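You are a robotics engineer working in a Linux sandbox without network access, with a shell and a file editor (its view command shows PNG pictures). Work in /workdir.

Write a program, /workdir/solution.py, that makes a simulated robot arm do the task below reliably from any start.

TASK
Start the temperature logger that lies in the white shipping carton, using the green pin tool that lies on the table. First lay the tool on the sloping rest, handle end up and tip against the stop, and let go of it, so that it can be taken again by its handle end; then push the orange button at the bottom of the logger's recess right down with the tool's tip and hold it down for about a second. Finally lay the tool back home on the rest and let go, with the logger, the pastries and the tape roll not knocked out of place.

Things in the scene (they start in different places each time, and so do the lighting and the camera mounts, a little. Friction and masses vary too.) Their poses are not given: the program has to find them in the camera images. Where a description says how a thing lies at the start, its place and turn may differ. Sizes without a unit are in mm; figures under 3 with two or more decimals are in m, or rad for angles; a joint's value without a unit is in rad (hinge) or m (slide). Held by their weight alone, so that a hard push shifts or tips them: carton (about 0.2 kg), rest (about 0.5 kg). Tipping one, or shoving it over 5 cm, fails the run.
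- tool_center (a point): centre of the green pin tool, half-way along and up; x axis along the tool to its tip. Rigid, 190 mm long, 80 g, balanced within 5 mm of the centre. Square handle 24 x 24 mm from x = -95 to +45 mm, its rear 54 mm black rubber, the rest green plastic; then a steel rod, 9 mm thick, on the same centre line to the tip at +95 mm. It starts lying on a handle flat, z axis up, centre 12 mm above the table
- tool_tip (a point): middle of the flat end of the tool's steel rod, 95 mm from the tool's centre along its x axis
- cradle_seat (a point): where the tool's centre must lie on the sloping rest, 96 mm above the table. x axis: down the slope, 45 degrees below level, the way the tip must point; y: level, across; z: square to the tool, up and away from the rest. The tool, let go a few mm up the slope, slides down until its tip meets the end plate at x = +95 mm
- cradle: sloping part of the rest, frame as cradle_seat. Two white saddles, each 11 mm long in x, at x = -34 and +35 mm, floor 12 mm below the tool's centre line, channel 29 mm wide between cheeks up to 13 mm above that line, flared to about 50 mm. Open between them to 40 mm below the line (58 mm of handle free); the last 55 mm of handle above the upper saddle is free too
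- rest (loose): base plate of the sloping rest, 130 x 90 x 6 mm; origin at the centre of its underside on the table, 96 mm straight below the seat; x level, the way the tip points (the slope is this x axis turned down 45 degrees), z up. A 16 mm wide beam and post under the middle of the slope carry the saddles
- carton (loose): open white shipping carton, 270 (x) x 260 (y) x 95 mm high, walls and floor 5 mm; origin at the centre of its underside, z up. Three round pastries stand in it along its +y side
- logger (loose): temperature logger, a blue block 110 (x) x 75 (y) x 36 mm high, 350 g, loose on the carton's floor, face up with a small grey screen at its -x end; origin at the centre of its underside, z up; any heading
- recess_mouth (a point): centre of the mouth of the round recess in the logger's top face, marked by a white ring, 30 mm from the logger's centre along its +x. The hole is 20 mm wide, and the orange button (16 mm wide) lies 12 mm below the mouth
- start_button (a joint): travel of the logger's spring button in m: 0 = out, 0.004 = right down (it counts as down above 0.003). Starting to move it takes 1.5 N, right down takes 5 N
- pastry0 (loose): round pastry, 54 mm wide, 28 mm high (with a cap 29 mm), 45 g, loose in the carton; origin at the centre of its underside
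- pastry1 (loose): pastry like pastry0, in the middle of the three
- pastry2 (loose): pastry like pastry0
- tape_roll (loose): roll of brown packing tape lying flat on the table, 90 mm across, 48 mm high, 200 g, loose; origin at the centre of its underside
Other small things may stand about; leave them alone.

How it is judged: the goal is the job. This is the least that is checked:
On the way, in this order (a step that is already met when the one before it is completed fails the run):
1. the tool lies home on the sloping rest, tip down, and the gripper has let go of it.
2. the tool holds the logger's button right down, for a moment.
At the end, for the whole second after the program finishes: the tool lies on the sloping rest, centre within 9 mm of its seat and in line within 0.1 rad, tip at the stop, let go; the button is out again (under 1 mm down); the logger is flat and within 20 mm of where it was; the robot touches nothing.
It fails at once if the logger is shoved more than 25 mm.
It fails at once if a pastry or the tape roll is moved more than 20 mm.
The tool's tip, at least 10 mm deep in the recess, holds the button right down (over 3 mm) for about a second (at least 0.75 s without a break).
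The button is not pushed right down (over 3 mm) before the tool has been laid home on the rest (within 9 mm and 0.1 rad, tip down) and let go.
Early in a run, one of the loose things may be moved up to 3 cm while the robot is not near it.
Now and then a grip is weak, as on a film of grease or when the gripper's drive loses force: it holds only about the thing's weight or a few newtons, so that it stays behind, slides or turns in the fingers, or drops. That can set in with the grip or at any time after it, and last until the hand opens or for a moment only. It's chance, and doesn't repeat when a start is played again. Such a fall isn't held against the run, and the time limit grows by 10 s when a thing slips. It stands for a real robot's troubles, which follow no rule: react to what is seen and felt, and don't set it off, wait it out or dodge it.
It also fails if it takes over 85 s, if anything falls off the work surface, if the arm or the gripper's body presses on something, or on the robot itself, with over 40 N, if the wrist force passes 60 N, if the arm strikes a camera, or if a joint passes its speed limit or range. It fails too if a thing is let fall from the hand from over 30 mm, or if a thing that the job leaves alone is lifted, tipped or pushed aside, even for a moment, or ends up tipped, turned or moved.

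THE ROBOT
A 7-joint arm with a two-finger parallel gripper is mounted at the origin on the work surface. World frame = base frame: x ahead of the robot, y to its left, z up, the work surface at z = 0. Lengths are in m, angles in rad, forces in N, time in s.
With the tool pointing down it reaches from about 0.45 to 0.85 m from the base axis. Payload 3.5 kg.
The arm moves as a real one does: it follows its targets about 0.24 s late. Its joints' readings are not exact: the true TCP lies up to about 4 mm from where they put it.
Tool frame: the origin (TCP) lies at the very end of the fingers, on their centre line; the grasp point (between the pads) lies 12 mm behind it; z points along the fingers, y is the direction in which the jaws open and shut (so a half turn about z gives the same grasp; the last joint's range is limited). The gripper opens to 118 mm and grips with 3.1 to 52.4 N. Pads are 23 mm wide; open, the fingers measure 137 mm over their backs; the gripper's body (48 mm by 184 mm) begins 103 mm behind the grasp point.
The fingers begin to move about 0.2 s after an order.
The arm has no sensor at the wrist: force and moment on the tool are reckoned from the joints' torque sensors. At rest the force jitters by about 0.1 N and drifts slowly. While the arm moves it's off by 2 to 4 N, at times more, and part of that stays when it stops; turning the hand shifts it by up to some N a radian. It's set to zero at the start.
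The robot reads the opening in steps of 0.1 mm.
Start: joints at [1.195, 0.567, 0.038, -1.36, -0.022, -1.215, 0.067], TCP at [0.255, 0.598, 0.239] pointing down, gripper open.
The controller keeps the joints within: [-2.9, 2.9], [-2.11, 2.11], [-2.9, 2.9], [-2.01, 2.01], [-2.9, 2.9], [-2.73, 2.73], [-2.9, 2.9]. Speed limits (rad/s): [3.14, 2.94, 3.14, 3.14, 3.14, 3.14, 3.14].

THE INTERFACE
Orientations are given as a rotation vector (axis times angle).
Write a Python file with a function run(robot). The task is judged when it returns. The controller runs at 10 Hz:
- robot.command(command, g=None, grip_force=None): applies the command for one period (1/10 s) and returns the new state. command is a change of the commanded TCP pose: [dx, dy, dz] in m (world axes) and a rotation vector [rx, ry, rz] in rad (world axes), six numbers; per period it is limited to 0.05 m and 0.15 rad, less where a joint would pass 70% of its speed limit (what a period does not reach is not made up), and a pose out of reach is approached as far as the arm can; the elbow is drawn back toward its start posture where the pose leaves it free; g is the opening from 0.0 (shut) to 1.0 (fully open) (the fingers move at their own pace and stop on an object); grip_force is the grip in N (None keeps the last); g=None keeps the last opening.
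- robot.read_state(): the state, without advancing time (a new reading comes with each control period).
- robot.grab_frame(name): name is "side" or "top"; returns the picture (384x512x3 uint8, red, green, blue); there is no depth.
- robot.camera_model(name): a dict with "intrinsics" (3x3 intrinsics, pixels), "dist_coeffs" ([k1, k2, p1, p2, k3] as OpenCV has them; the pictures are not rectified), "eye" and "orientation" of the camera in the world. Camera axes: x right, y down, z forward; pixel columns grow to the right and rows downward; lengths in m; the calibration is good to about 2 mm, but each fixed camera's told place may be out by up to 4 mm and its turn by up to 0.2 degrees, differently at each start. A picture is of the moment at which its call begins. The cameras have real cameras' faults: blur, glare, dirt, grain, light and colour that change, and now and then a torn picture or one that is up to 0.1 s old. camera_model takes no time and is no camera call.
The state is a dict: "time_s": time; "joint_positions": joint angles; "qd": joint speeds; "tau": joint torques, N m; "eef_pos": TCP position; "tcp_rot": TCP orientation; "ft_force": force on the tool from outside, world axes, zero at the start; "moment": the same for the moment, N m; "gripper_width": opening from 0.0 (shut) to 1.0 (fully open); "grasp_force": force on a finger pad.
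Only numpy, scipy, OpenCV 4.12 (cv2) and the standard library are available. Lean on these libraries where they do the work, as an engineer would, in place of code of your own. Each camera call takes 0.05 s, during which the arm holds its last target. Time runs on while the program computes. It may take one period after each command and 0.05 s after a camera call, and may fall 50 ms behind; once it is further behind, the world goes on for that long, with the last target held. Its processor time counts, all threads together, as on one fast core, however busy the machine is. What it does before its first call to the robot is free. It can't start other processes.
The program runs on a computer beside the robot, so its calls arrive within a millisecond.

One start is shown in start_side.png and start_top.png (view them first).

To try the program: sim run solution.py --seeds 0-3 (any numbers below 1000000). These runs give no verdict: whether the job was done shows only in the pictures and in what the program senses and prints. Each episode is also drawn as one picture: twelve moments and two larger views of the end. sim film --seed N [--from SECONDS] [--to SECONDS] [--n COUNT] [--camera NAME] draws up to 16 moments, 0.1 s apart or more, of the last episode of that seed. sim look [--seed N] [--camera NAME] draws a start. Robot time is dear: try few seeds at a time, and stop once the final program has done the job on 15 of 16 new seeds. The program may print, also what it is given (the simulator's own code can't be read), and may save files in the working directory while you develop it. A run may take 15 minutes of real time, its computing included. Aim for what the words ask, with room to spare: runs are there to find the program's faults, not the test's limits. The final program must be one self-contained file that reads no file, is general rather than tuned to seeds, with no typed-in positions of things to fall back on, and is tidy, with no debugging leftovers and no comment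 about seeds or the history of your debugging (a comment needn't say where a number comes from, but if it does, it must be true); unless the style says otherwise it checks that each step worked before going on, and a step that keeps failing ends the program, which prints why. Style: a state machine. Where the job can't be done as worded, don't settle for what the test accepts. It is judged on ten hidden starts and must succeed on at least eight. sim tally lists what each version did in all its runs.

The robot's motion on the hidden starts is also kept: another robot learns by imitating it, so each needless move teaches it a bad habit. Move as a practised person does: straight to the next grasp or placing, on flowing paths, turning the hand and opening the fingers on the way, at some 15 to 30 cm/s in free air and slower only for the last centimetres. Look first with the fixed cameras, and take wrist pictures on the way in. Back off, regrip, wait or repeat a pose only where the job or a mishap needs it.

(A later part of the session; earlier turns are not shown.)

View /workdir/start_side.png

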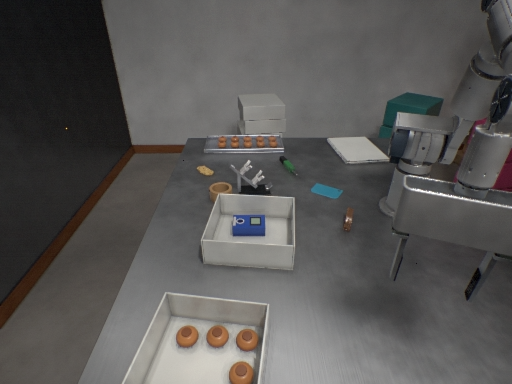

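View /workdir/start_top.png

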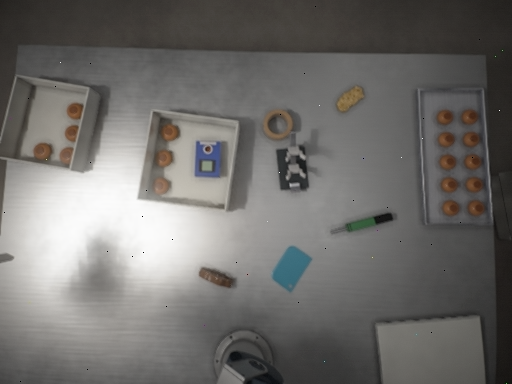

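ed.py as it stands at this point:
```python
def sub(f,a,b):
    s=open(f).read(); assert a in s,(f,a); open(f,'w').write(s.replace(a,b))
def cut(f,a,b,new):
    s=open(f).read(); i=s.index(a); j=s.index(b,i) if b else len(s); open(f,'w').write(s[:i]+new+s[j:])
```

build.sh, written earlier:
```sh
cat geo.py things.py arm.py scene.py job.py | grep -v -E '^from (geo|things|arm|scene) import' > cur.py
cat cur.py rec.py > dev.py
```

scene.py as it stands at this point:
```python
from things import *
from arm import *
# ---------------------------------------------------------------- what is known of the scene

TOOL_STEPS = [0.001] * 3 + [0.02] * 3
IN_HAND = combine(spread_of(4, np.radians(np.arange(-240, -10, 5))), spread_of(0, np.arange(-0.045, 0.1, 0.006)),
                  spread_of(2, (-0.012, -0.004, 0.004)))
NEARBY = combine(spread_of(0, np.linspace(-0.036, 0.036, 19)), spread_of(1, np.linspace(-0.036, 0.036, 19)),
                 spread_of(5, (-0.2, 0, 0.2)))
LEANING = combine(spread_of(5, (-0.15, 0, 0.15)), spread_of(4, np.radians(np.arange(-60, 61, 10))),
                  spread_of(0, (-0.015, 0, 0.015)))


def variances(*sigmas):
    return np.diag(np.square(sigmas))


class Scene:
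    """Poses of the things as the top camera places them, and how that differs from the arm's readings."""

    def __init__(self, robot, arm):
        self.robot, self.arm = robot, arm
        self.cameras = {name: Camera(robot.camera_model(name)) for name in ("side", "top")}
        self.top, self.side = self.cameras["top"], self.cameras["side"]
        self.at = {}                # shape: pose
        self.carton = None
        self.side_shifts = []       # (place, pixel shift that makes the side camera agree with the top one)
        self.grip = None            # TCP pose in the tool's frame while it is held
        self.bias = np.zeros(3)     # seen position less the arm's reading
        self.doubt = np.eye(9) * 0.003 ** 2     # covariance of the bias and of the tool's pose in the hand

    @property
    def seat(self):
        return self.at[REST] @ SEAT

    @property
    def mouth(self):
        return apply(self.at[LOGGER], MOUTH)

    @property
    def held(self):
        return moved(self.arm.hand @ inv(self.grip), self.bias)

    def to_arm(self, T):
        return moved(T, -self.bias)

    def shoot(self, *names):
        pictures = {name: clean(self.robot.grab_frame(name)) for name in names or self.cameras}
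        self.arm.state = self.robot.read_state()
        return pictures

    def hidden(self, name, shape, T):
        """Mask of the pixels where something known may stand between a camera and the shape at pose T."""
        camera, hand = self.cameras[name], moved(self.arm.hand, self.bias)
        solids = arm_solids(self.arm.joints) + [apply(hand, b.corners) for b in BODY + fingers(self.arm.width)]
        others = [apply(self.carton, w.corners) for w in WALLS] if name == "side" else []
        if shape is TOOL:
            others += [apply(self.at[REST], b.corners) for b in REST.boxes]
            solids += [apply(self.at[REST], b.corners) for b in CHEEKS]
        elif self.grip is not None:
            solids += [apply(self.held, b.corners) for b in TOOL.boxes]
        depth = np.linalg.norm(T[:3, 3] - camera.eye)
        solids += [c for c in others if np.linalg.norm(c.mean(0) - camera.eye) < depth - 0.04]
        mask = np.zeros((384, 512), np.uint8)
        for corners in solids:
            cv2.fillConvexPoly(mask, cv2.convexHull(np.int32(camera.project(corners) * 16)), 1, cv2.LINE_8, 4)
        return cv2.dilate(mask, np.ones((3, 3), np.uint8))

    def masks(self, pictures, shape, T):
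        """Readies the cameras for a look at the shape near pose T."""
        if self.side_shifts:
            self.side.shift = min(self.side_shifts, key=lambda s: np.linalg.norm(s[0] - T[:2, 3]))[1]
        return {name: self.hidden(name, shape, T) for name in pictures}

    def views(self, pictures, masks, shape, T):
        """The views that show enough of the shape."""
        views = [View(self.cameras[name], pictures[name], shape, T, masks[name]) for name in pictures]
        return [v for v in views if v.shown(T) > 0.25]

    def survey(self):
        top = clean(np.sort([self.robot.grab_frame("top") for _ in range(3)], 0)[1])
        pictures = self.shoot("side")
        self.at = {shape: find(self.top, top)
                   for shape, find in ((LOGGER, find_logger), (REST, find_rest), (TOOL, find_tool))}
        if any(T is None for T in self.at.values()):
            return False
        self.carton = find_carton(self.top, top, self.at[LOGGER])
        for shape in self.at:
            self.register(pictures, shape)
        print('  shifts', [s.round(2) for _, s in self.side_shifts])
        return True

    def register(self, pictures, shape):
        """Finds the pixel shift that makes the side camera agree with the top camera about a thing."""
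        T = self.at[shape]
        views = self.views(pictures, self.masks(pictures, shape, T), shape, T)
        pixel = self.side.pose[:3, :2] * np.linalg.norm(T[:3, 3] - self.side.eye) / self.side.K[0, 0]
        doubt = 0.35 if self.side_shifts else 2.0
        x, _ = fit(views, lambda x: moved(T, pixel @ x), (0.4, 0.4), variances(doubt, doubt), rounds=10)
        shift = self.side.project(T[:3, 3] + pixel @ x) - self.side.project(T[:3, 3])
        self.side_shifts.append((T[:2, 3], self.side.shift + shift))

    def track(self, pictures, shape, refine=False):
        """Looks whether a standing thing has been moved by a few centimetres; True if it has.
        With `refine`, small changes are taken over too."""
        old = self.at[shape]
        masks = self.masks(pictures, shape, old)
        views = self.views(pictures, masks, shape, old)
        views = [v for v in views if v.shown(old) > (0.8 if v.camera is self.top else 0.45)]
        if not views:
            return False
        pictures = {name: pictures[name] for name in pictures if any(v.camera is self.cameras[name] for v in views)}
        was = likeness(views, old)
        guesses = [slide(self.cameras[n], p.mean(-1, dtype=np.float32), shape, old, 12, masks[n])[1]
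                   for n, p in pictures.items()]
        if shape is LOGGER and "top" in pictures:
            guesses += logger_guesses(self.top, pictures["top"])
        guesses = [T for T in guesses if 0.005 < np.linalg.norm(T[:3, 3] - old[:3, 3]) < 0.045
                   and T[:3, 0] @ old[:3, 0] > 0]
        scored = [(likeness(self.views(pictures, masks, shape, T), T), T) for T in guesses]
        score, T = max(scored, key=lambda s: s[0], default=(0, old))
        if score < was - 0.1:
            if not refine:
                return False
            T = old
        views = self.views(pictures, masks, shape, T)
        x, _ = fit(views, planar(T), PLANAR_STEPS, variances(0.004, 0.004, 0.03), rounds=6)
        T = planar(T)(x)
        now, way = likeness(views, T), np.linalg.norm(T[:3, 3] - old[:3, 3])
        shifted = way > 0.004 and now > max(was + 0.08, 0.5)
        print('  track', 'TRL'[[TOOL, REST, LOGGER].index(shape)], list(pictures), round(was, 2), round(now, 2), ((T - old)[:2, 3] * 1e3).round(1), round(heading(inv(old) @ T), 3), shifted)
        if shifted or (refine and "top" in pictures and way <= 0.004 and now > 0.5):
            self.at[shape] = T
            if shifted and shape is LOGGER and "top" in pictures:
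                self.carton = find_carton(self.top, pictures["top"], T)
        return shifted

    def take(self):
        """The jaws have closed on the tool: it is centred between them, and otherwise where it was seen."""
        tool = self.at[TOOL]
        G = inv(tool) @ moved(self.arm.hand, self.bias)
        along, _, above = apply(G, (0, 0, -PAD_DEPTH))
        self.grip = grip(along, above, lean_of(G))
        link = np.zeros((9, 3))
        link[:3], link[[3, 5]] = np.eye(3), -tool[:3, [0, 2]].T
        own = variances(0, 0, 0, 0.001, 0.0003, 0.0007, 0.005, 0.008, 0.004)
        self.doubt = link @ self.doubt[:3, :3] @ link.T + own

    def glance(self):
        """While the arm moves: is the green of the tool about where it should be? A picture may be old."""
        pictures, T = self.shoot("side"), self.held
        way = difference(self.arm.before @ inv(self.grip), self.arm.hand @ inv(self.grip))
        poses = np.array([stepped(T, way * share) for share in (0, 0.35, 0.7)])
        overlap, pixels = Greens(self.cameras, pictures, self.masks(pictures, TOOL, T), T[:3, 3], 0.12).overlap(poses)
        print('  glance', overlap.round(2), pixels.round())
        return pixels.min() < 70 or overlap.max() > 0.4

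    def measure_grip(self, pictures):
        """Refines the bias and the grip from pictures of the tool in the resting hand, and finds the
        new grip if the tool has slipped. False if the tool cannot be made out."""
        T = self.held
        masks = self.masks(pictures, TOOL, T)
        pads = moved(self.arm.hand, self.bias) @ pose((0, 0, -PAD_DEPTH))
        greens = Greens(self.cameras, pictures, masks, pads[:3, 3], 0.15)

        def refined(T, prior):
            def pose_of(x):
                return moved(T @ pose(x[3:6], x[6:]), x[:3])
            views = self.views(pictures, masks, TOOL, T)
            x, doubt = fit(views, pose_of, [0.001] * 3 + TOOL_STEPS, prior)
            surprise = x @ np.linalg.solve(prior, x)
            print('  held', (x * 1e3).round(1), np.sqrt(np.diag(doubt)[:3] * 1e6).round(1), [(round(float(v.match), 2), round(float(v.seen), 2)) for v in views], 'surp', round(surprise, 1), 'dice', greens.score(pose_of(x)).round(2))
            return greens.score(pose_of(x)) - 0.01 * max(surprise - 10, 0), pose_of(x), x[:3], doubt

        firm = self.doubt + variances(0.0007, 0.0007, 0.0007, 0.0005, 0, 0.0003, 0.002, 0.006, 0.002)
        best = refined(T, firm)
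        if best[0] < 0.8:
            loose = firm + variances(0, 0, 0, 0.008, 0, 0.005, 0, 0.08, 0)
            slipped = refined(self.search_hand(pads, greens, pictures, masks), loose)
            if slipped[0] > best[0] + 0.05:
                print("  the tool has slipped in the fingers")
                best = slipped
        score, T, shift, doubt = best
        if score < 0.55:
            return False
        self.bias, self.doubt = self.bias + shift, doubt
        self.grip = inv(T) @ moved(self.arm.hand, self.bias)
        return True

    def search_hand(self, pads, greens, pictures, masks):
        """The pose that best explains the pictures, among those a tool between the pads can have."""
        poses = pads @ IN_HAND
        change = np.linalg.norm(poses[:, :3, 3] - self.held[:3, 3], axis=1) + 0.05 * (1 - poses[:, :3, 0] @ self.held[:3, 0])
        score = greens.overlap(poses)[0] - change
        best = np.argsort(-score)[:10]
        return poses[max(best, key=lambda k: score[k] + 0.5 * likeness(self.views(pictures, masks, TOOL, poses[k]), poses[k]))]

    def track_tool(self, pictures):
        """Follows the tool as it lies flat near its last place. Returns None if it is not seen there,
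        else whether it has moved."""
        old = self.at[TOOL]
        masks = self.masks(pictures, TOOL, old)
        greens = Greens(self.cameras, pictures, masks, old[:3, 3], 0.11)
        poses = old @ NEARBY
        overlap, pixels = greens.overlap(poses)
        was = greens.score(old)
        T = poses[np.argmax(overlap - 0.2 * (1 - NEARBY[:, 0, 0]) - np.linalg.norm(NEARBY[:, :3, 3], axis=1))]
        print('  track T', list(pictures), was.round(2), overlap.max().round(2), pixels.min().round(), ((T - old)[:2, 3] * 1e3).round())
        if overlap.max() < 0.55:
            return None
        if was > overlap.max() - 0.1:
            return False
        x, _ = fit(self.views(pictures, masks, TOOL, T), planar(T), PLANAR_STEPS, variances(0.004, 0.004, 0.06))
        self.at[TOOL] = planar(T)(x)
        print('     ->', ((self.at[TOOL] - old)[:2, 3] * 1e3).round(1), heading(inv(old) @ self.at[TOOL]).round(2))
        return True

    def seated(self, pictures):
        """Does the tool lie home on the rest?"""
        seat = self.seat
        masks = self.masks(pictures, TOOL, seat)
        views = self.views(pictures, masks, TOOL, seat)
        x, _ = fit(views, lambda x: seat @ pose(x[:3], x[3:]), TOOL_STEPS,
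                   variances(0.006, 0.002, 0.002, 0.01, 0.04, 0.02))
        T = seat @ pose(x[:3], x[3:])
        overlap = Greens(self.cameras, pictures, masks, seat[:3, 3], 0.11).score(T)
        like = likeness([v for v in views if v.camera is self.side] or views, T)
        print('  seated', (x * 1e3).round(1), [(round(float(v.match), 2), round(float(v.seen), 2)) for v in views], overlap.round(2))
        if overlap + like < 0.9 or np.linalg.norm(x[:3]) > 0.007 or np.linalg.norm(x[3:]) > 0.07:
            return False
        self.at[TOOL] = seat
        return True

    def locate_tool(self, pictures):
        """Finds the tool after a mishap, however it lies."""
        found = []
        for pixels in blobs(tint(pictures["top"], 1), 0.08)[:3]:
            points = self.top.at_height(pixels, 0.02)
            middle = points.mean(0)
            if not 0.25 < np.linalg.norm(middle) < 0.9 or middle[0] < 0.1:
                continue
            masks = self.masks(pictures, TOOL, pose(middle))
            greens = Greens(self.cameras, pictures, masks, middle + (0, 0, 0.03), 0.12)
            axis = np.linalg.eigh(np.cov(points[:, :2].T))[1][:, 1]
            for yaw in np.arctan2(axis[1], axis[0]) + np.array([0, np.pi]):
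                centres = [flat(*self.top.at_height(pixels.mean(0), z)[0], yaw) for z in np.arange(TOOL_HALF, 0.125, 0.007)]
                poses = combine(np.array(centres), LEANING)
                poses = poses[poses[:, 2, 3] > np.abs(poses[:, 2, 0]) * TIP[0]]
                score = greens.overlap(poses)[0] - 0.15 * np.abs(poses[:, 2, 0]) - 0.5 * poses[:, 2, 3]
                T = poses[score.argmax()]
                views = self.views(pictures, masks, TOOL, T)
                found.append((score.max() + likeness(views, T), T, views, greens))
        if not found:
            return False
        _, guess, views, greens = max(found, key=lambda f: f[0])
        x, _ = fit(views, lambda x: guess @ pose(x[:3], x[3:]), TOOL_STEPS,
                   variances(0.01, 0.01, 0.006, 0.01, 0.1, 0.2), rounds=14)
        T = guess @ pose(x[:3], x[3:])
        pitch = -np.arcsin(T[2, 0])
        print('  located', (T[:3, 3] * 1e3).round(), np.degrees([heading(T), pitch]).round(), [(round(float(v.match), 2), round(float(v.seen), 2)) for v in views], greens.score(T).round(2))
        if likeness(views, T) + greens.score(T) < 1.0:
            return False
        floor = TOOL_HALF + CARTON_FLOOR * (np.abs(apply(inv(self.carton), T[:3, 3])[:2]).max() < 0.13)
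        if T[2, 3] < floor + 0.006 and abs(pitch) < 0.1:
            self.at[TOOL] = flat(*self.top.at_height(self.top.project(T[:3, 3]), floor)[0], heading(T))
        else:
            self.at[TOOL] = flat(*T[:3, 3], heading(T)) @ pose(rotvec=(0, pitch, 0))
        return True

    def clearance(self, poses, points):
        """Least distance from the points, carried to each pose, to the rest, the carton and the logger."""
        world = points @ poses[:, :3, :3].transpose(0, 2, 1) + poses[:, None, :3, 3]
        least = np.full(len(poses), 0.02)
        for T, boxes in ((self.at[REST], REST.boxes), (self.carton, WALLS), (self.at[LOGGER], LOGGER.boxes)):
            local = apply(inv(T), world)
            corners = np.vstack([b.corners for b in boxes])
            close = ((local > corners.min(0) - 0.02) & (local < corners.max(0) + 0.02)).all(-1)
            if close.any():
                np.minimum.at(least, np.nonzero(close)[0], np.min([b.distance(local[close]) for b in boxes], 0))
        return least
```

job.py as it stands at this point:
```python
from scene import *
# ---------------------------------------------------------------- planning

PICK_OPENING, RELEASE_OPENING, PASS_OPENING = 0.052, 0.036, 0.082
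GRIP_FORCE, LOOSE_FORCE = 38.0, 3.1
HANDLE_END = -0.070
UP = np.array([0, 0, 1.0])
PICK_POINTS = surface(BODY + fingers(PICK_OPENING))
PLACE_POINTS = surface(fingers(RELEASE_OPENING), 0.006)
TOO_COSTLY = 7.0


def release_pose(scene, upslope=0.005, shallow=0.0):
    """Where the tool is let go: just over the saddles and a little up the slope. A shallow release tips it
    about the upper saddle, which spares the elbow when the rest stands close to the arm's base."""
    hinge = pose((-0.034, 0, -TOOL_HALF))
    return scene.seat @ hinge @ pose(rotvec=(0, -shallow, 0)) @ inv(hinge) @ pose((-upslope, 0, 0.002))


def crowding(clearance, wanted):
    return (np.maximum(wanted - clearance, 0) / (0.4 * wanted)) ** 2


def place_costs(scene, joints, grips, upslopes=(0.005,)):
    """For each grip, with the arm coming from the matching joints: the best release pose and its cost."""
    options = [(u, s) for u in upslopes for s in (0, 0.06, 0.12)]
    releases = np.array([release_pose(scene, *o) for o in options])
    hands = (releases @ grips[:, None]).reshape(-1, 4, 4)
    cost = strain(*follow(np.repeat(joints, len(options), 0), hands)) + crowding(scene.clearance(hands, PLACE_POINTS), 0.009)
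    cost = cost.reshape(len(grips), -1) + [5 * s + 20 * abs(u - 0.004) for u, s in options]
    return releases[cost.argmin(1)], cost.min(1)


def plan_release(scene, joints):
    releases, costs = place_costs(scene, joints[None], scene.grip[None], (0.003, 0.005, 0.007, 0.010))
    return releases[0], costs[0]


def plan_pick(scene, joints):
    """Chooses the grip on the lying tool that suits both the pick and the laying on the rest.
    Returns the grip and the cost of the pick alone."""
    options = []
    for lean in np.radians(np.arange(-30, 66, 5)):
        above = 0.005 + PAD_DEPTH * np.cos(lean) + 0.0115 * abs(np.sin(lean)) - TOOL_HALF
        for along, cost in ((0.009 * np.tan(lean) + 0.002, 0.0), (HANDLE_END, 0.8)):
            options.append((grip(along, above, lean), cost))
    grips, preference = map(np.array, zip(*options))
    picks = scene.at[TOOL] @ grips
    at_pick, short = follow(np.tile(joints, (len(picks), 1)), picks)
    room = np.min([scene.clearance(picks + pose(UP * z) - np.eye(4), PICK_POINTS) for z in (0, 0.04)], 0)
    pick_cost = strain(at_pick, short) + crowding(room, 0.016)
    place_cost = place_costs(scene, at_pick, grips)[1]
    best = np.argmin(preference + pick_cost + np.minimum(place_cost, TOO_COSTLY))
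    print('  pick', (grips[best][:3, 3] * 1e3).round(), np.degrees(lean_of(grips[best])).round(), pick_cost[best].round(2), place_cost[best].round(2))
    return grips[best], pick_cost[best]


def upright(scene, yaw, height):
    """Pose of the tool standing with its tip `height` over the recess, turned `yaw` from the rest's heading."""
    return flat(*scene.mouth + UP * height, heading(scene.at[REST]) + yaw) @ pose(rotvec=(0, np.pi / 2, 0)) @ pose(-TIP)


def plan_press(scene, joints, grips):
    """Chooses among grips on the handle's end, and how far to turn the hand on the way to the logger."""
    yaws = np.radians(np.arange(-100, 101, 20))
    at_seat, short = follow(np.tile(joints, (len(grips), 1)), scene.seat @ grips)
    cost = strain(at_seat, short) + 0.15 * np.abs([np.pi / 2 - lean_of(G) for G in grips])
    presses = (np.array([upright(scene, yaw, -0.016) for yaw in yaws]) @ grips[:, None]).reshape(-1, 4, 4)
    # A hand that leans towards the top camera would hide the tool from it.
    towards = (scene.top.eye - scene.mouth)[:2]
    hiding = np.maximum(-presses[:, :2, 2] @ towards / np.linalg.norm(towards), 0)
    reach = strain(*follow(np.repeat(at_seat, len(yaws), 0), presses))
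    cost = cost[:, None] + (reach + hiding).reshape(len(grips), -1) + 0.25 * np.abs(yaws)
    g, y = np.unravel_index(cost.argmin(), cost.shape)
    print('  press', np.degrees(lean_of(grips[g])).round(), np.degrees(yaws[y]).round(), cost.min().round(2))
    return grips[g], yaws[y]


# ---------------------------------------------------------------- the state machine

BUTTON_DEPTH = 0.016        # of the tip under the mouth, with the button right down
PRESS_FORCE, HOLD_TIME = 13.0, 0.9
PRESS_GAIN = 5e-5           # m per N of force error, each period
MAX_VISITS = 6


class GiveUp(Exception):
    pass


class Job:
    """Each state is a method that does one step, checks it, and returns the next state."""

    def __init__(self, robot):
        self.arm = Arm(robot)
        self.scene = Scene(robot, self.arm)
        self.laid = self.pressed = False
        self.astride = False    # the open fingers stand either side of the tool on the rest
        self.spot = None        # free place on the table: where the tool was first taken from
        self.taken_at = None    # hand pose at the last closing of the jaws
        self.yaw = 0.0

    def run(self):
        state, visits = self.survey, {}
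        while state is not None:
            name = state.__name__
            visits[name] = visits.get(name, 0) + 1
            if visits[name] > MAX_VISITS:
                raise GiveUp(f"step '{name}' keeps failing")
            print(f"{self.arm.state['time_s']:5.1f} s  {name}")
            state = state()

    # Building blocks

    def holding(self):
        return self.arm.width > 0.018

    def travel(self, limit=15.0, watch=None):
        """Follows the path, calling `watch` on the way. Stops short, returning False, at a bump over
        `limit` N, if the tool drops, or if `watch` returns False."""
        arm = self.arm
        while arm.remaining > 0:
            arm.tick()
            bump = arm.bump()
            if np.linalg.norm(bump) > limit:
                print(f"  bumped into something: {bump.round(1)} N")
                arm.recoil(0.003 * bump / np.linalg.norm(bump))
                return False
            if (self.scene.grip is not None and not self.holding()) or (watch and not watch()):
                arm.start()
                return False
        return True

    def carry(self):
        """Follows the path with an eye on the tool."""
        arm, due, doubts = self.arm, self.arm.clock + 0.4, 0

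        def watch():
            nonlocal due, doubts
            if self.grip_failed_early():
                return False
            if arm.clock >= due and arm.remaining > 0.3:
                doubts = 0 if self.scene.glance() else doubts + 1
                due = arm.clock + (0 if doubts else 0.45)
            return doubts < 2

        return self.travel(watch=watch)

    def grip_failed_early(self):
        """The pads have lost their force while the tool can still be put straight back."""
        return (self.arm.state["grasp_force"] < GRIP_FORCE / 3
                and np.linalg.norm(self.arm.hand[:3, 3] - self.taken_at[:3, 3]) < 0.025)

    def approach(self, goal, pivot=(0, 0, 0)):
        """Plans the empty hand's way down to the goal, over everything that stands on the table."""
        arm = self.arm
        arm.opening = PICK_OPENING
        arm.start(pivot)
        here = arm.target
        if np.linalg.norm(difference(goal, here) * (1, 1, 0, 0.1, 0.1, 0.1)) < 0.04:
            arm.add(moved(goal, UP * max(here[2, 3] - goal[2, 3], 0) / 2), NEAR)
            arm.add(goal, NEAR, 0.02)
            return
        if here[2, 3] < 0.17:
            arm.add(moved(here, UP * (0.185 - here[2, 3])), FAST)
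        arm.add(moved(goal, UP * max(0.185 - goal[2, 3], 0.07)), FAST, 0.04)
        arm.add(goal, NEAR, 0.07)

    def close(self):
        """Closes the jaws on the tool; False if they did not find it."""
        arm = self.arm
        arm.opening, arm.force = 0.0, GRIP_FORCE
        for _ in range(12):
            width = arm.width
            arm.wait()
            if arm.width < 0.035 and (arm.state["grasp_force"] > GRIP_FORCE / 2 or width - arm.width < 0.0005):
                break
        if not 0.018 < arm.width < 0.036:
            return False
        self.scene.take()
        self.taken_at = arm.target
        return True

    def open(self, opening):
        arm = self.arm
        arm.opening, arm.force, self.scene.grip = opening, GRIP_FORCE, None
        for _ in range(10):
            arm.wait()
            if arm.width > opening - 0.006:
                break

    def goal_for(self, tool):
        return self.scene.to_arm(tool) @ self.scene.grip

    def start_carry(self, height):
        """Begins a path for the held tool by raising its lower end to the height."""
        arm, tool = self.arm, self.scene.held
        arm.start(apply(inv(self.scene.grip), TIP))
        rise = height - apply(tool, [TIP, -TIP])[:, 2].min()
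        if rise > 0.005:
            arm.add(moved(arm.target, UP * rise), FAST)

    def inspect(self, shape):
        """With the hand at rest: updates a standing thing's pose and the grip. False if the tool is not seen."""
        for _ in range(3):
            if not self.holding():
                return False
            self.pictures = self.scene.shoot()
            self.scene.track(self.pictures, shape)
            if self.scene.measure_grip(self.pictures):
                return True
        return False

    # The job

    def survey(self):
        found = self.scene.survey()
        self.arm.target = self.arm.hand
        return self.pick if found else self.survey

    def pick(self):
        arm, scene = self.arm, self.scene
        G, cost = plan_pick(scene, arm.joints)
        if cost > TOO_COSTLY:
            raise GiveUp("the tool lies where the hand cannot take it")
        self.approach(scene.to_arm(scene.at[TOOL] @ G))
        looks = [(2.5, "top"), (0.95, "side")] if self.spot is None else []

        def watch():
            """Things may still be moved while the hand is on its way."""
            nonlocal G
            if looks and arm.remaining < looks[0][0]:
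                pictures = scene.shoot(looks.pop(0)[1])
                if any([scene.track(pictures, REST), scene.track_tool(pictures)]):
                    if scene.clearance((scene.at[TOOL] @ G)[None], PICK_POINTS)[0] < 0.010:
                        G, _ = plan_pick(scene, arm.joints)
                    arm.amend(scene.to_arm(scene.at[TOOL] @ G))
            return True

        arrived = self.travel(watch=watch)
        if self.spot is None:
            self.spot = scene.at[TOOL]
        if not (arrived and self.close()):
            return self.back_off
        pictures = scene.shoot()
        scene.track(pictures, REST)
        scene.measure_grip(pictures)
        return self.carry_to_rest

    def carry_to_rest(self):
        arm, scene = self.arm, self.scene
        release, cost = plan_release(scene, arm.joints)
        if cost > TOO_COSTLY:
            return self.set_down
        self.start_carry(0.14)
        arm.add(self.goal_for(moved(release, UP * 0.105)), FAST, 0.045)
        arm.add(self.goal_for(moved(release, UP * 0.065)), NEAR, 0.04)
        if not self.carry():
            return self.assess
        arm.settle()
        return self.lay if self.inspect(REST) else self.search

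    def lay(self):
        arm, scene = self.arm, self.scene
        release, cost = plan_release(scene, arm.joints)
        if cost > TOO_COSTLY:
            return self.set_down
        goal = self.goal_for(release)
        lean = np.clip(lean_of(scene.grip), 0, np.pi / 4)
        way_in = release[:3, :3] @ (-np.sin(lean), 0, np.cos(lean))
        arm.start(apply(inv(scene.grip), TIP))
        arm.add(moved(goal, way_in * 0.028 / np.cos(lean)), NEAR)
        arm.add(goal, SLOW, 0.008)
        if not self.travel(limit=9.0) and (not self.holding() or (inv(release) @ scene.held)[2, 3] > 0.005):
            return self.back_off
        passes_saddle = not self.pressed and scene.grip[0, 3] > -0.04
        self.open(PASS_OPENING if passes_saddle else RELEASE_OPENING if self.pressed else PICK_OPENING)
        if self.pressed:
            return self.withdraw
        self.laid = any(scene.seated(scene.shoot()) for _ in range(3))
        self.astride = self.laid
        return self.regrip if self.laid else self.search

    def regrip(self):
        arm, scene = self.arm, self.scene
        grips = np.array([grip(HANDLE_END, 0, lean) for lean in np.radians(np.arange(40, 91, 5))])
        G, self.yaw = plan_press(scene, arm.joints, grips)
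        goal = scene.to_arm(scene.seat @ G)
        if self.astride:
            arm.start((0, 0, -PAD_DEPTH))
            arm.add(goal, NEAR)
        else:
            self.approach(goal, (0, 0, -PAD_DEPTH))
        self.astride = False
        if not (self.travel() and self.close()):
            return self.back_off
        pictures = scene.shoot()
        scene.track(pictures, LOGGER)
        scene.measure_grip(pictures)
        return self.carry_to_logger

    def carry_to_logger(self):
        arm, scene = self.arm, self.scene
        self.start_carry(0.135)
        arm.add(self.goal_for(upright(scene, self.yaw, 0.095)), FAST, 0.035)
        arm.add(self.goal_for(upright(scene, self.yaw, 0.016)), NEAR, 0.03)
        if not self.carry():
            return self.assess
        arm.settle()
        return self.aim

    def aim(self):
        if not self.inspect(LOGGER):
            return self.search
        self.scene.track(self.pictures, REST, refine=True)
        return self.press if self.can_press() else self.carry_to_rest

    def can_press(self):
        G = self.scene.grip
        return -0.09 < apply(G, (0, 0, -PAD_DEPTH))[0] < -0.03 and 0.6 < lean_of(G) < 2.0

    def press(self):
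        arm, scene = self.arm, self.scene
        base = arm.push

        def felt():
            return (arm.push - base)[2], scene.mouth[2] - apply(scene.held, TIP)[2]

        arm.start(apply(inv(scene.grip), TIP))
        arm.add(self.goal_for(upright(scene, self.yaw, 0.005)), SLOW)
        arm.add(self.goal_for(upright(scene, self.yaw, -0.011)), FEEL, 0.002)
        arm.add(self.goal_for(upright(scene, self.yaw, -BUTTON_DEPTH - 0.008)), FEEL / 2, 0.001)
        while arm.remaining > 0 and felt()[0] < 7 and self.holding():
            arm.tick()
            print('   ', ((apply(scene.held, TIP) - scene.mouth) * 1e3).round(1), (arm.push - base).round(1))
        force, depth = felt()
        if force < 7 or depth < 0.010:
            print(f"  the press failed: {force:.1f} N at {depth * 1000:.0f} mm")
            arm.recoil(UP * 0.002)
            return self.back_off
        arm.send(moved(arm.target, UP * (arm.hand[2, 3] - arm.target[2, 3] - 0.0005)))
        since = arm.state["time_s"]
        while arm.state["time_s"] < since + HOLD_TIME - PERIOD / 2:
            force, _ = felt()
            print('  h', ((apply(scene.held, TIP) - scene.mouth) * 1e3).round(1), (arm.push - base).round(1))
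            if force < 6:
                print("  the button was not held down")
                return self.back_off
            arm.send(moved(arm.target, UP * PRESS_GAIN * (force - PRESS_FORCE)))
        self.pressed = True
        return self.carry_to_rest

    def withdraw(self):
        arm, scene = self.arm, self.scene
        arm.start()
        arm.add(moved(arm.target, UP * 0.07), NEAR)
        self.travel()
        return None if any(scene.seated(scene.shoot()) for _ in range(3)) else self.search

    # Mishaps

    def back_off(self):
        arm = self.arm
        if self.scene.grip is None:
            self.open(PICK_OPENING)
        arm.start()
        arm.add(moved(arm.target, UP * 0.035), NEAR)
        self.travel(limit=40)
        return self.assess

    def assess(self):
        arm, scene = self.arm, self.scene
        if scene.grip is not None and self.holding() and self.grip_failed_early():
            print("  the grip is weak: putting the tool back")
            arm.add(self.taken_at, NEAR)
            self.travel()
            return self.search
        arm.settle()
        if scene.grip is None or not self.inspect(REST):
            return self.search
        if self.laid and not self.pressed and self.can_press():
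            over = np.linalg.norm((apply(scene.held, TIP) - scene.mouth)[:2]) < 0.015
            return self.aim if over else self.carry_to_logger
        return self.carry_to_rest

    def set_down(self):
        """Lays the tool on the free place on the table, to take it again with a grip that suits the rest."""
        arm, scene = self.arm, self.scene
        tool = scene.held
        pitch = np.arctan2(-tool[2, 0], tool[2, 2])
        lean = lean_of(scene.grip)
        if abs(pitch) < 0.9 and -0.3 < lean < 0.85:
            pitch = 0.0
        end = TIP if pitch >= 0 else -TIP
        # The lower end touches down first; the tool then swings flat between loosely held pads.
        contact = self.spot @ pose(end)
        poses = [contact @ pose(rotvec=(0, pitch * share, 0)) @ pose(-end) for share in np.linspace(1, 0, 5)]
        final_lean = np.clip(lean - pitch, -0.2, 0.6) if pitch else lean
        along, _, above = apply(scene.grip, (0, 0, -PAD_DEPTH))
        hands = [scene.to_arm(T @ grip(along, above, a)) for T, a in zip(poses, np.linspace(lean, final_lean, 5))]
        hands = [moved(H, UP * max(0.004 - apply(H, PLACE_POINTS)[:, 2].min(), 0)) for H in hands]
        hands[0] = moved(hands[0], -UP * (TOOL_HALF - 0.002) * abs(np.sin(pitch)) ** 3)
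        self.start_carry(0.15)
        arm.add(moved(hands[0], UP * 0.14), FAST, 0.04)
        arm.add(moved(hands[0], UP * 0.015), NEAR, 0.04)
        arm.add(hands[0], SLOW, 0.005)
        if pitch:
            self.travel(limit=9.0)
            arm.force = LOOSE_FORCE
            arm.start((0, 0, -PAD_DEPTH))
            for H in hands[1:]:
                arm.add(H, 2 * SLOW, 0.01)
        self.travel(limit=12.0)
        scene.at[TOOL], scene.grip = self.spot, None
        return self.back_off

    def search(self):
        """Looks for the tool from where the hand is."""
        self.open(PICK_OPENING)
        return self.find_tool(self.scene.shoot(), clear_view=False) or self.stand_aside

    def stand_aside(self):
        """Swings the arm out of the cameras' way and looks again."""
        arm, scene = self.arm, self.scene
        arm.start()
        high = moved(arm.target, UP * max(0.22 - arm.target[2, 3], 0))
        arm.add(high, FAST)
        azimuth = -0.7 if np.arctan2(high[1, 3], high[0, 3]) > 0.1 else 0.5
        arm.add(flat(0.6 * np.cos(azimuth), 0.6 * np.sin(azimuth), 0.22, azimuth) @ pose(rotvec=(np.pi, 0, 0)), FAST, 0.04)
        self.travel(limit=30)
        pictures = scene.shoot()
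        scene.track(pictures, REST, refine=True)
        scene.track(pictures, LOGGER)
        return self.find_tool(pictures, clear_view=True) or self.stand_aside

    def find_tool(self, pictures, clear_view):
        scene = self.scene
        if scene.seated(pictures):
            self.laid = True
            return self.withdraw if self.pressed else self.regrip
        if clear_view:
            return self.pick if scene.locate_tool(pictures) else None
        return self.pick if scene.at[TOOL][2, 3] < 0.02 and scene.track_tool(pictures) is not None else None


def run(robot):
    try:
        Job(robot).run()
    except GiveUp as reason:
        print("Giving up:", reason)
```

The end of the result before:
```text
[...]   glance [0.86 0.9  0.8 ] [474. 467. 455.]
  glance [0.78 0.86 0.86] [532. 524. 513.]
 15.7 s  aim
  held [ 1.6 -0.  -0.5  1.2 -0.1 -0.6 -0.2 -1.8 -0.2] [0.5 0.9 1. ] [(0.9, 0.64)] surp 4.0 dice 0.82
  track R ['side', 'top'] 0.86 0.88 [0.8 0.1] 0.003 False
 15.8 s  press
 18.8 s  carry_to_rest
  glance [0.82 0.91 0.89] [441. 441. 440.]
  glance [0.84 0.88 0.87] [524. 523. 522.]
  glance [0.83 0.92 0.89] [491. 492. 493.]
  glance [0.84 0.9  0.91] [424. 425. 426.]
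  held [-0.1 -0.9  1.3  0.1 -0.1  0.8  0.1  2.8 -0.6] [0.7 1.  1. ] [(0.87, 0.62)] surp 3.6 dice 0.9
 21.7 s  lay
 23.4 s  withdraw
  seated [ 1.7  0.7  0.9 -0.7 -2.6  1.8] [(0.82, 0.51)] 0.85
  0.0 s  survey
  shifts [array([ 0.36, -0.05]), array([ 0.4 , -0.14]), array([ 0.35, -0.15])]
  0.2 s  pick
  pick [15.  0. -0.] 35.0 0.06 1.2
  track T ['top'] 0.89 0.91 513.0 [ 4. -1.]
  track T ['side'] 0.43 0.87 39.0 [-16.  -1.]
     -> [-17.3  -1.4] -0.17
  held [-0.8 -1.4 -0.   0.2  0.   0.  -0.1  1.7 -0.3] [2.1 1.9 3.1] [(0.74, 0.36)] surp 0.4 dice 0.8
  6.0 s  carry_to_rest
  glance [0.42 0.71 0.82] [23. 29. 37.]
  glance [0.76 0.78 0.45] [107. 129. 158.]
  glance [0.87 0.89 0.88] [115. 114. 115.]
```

```bash
cd /workdir; python3 - <<'E'
from ed import *
sub('scene.py',""", 19)),
                 spread_of(5, (-0.2, 0, 0.2)))""",", 19)))")
sub('scene.py',"overlap - 0.2 * (1 - NEARBY[:, 0, 0]) - np","overlap - np")
sub('job.py',"            print('   ', ((apply(scene.held, TIP) - scene.mouth) * 1e3).round(1), (arm.push - base).round(1))\n","")
sub('job.py',"        force, depth = felt()\n","        force, depth = felt()\n        print('  contact', ((apply(scene.held, TIP) - scene.mouth) * 1e3).round(1), (arm.push - base).round(1)); HH = []\n")
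sub('job.py',"print('  h', ((apply(scene.held, TIP) - scene.mouth) * 1e3).round(1), (arm.push - base).round(1))","HH.append(round(force))")
sub('job.py',"        self.pressed = True\n","        print('  hold', HH, ((apply(scene.held, TIP) - scene.mouth) * 1e3).round(1))\n        self.pressed = True\n")
sub('scene.py',"        print('  glance', overlap","        if overlap.max() < .65: print('  glance', overlap")
E
sh build.sh; sim run dev.py --seeds 0,1,3,7
```

```text
seed 0: ran (25.68 s, 1.28 s of it while the program computed)
  peaks (forces smoothed over 0.04 s; joint_speed as a share of its limit): {'wrist_N': 16.46, 'joint_speed': 0.44}
  printed:
    id 65431
      0.0 s  survey
      shifts [array([1.64, 0.26]), array([0.99, 0.29]), array([0.84, 0.6 ])]
      0.2 s  pick
      pick [-63.   0.  -0.] 35.0 0.2 1.14
      track T ['top'] 0.9 0.93 512.0 [ 5. -2.]
      track R ['side'] 0.87 0.89 [1.8 4.5] 0.005 False
      track T ['side'] 0.78 0.85 273.0 [ 8. 12.]
      held [-0.1  2.  -0.  -2.2 -0.  -0.  -0.3 -0.3  0.5] [1.3 0.7 3.1] [(0.83, 0.72), (0.66, 0.77)] surp 5.4 dice 0.8
      6.0 s  carry_to_rest
      track R ['side'] 0.88 0.9 [2.1 4.5] 0.01 False
      held [ 0.1 -0.5  6.2 -1.7  0.  -5.7  0.4  2.6 -0.1] [0.9 0.9 1.7] [(0.89, 0.76)] surp 6.2 dice 0.88
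      8.5 s  lay
      seated [ 2.3  0.2  0.3 -0.2 12.3 -0.4] [(0.83, 0.26)] 0.84
     10.3 s  regrip
      press 90.0 0.0 0.0
      held [-0.1  0.4  0.  -0.1 -0.1 -0.2  0.1  0.4 -0.3] [0.8 0.7 1.8] [(0.91, 0.61)] surp 0.2 dice 0.76
      held [  0.1   0.2   0.1   0.5  -0.   -2.3   0.  -80.   -0.2] [1.  0.6 1.7] [(0.91, 0.61)] surp 1.2 dice 0.76
     12.3 s  carry_to_logger
     15.7 s  aim
      held [-0.7  0.3 -2.6 -1.5 -0.   1.6  0.3  1.5  0.3] [0.5 0.8 0.9] [(0.84, 0.63)] surp 2.8 dice 0.81
      track R ['side', 'top'] 0.86 0.86 [-0.3  0.5] -0.002 False
     15.8 s  press
      contact [  1.3  -0.2 -11.8] [-2.7 -3.5 10.8]
      hold [15, 15, 14, 15, 15, 14, 14, 14, 14] [  1.7  -0.2 -11.9]
     18.7 s  carry_to_rest
      track R ['side'] 0.89 0.9 [1.8 4. ] 0.009 False
      held [-0.3 -0.5  0.5  0.1  0.   0.1 -0.   4.2 -0.9] [0.6 0.6 0.8] [(0.81, 0.62), (0.8, 0.42)] surp 1.0 dice 0.82
     21.7 s  lay
     23.4 s  withdraw
      seated [ 2.3 -0.1  0.3 -0.5 11.6 -9.6] [(0.74, 0.47), (0.88, 0.33)] 0.88
seed 1: ran (16.22 s, 1.18 s of it while the program computed)
  peaks (forces smoothed over 0.04 s; joint_speed as a share of its limit): {'wrist_N': 24.55, 'joint_speed': 0.3}
  printed:
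    id 15106
      0.0 s  survey
      shifts [array([-0.83, -0.95]), array([-1.11, -0.59]), array([-0.85, -0.46])]
      0.2 s  pick
      pick [-62.   0.   1.] 45.0 0.73 1.12
      track T ['top'] 0.88 0.89 461.0 [ 1. -4.]
      track T ['side'] 0.35 0.93 128.0 [-12. -30.]
         -> [-10.1 -26.6] -0.03
      held [-1.8  0.8 -0.2  1.6 -0.1 -0.2  0.4 -0.6 -1.1] [0.6 2.2 3.1] [(0.66, 0.71), (0.84, 0.86)] surp 4.6 dice 0.92
      6.4 s  carry_to_rest
      held [-0.2 -0.3 -1.3 -0.3 -0.   2.  -0.2  2.1 -0.6] [0.8 1.3 1.5] [(0.82, 0.68)] surp 1.1 dice 0.91
     10.0 s  lay
      seated [0. 0. 0. 0. 0. 0.] [] 0.0
      seated [0. 0. 0. 0. 0. 0.] [] 0.0
      seated [0. 0. 0. 0. 0. 0.] [] 0.0
     12.1 s  search
      seated [0. 0. 0. 0. 0. 0.] [] 0.0
      track T ['side', 'top'] 0.0 0.0 310.0 [0. 0.]
     12.3 s  stand_aside
      track R ['side', 'top'] 0.28 0.5 [5.5 6.6] 0.014 True
      seated [-11.7  -0.8  -1.3  -0.5   3.2  -2.1] [(-0.52, 0.87)] 0.11
      located [389. -95.  64.] [-177.   25.] [(0.41, 0.34), (0.89, 0.56)] 0.83
     14.5 s  pick
      pick [-62.   0.   1.] 45.0 8.86 1.15
    Giving up: the tool lies where the hand cannot take it
seed 3: ran (24.7 s, 0.9 s of it while the program computed)
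  peaks (forces smoothed over 0.04 s; joint_speed as a share of its limit): {'wrist_N': 27.84, 'joint_speed': 0.45}
  printed:
    id 44492
      0.0 s  survey
      shifts [array([ 0.36, -0.05]), array([ 0.4 , -0.14]), array([ 0.35, -0.15])]
      0.2 s  pick
      pick [15.  0. -0.] 35.0 0.06 1.2
      track T ['top'] 0.86 0.96 513.0 [ 3. -5.]
      track T ['side'] 0.42 0.85 40.0 [-15.   7.]
         -> [-18.6   1. ] -0.02
      held [-0.1 -1.   0.1  0.6  0.   0.1  0.   0.6 -0.2] [2.5 1.9 3.1] [(0.75, 0.29)] surp 0.2 dice 0.78
      held [-0.1 -1.2  0.2  1.1  0.   3.  -0.1 17.4 -0.2] [2.2 2.  3. ] [(0.79, 0.31)] surp 0.6 dice 0.74
      6.0 s  carry_to_rest
      held [-1.8  0.6  1.6 -1.4 -0.  -0.7  0.4  0.4  2.1] [0.9 0.6 1.2] [(0.75, 0.75), (0.45, 0.5)] surp 1.4 dice 0.82
      8.5 s  lay
      seated [ 1.2 -0.8  0.9 -4.9 24.7 12.9] [(0.63, 0.41), (-0.39, 0.32)] 0.77
     10.4 s  regrip
      press 90.0 0.0 0.05
      held [-0.2 -0.2  0.2  0.1  0.   0.7  0.   0.8  0.2] [1.  0.9 1.3] [(0.58, 0.29)] surp 0.9 dice 0.81
     12.5 s  carry_to_logger
     15.3 s  aim
      held [-1.1  0.  -1.  -0.9  0.   0.6 -0.4  2.2  0.7] [0.5 1.  0.9] [(0.89, 0.6)] surp 1.8 dice 0.85
      track R ['side', 'top'] 0.88 0.87 [-0.4 -0. ] 0.004 False
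     15.4 s  press
      contact [  1.3   0.1 -12.3] [-0.5  1.8 13.4]
      hold [18, 17, 16, 16, 16, 16, 15, 15, 15] [  1.5   0.1 -12.4]
     18.2 s  carry_to_rest
      held [-0.1 -0.7  0.8 -0.4 -0.   0.3 -0.8 -0.2  0.1] [0.7 0.9 0.9] [(0.81, 0.64)] surp 2.1 dice 0.91
     20.8 s  lay
     22.4 s  withdraw
      seated [-0.5  1.1  2.  -0.4 12.4 -2.1] [(0.78, 0.58)] 0.87
seed 7: ran (26.26 s, 1.21 s of it while the program computed)
  peaks (forces smoothed over 0.04 s; joint_speed as a share of its limit): {'wrist_N': 19.02, 'joint_speed': 0.52}
  printed:
    id 88097
      0.0 s  survey
      shifts [array([-0.94,  0.28]), array([-0.74,  0.09]), array([-0.83,  0.15])]
      0.2 s  pick
      pick [-60.   0.   2.] 55.0 0.18 0.28
      track T ['top'] 0.94 0.94 558.0 [0. 0.]
      track R ['side'] 0.58 0.9 [22.   8.2] -0.01 True
      track T ['side'] 0.85 0.86 212.0 [0. 0.]
      held [ 0.6 -0.6 -0.2 -0.4 -0.1 -0.3  0.1 -2.8  0.1] [0.7 0.5 3.1] [(0.65, 0.61), (0.82, 0.78)] surp 0.8 dice 0.89
      6.0 s  carry_to_rest
      held [-1.5 -0.3  1.1 -1.2  0.1  0.2 -0.2  4.1  0.3] [0.7 0.8 1.3] [(0.82, 0.67)] surp 4.4 dice 0.93
      9.0 s  lay
      seated [-1.2 -0.   0.9 -0.3  5.2 -1.3] [(0.82, 0.31)] 0.87
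     10.9 s  regrip
      press 70.0 -80.0 0.4
      held [-0.4 -0.1  0.4  0.   0.   0.1 -0.   0.9 -0. ] [0.9 0.9 1.2] [(0.9, 0.29)] surp 0.5 dice 0.84
     12.0 s  carry_to_logger
     15.7 s  aim
      held [ 0.5 -0.9  0.4  0.4 -0.1 -0.5  1.3 -3.1  0.3] [0.3 0.8 0.7] [(0.8, 0.8), (0.71, 0.75)] surp 1.4 dice 0.68
      held [ 0.7 -0.2 -0.2 -0.5 -0.1 -1.5  1.4 51.8  0.3] [0.3 1.  0.9] [(0.8, 0.8), (0.75, 0.73)] surp 1.1 dice 0.68
      track R ['top'] 0.84 0.84 [ 0.  -0.2] 0.008 False
     15.8 s  press
      contact [ -0.1  -3.2 -15.2] [-0.5  0.5 10.8]
      hold [15, 16, 16, 17, 17, 18, 18, 19, 19] [  0.5  -3.5 -15.5]
     19.1 s  carry_to_rest
      held [-0.3 -1.1  0.6  0.   0.   0.8 -0.2  1.7 -0.2] [0.6 0.9 0.8] [(0.88, 0.65)] surp 2.2 dice 0.93
     22.4 s  lay
     24.0 s  withdraw
      seated [  0.2   0.1   0.7  -4.9 -11.5  -0. ] [(0.86, 0.59)] 0.86
seed 0 drawn, picture: /workdir/pics/film_30_0.png
seed 1 drawn, picture: /workdir/pics/film_30_1.png
seed 3 drawn, picture: /workdir/pics/film_30_3.png
seed 7 drawn, picture: /workdir/pics/film_30_7.png
4 run
```

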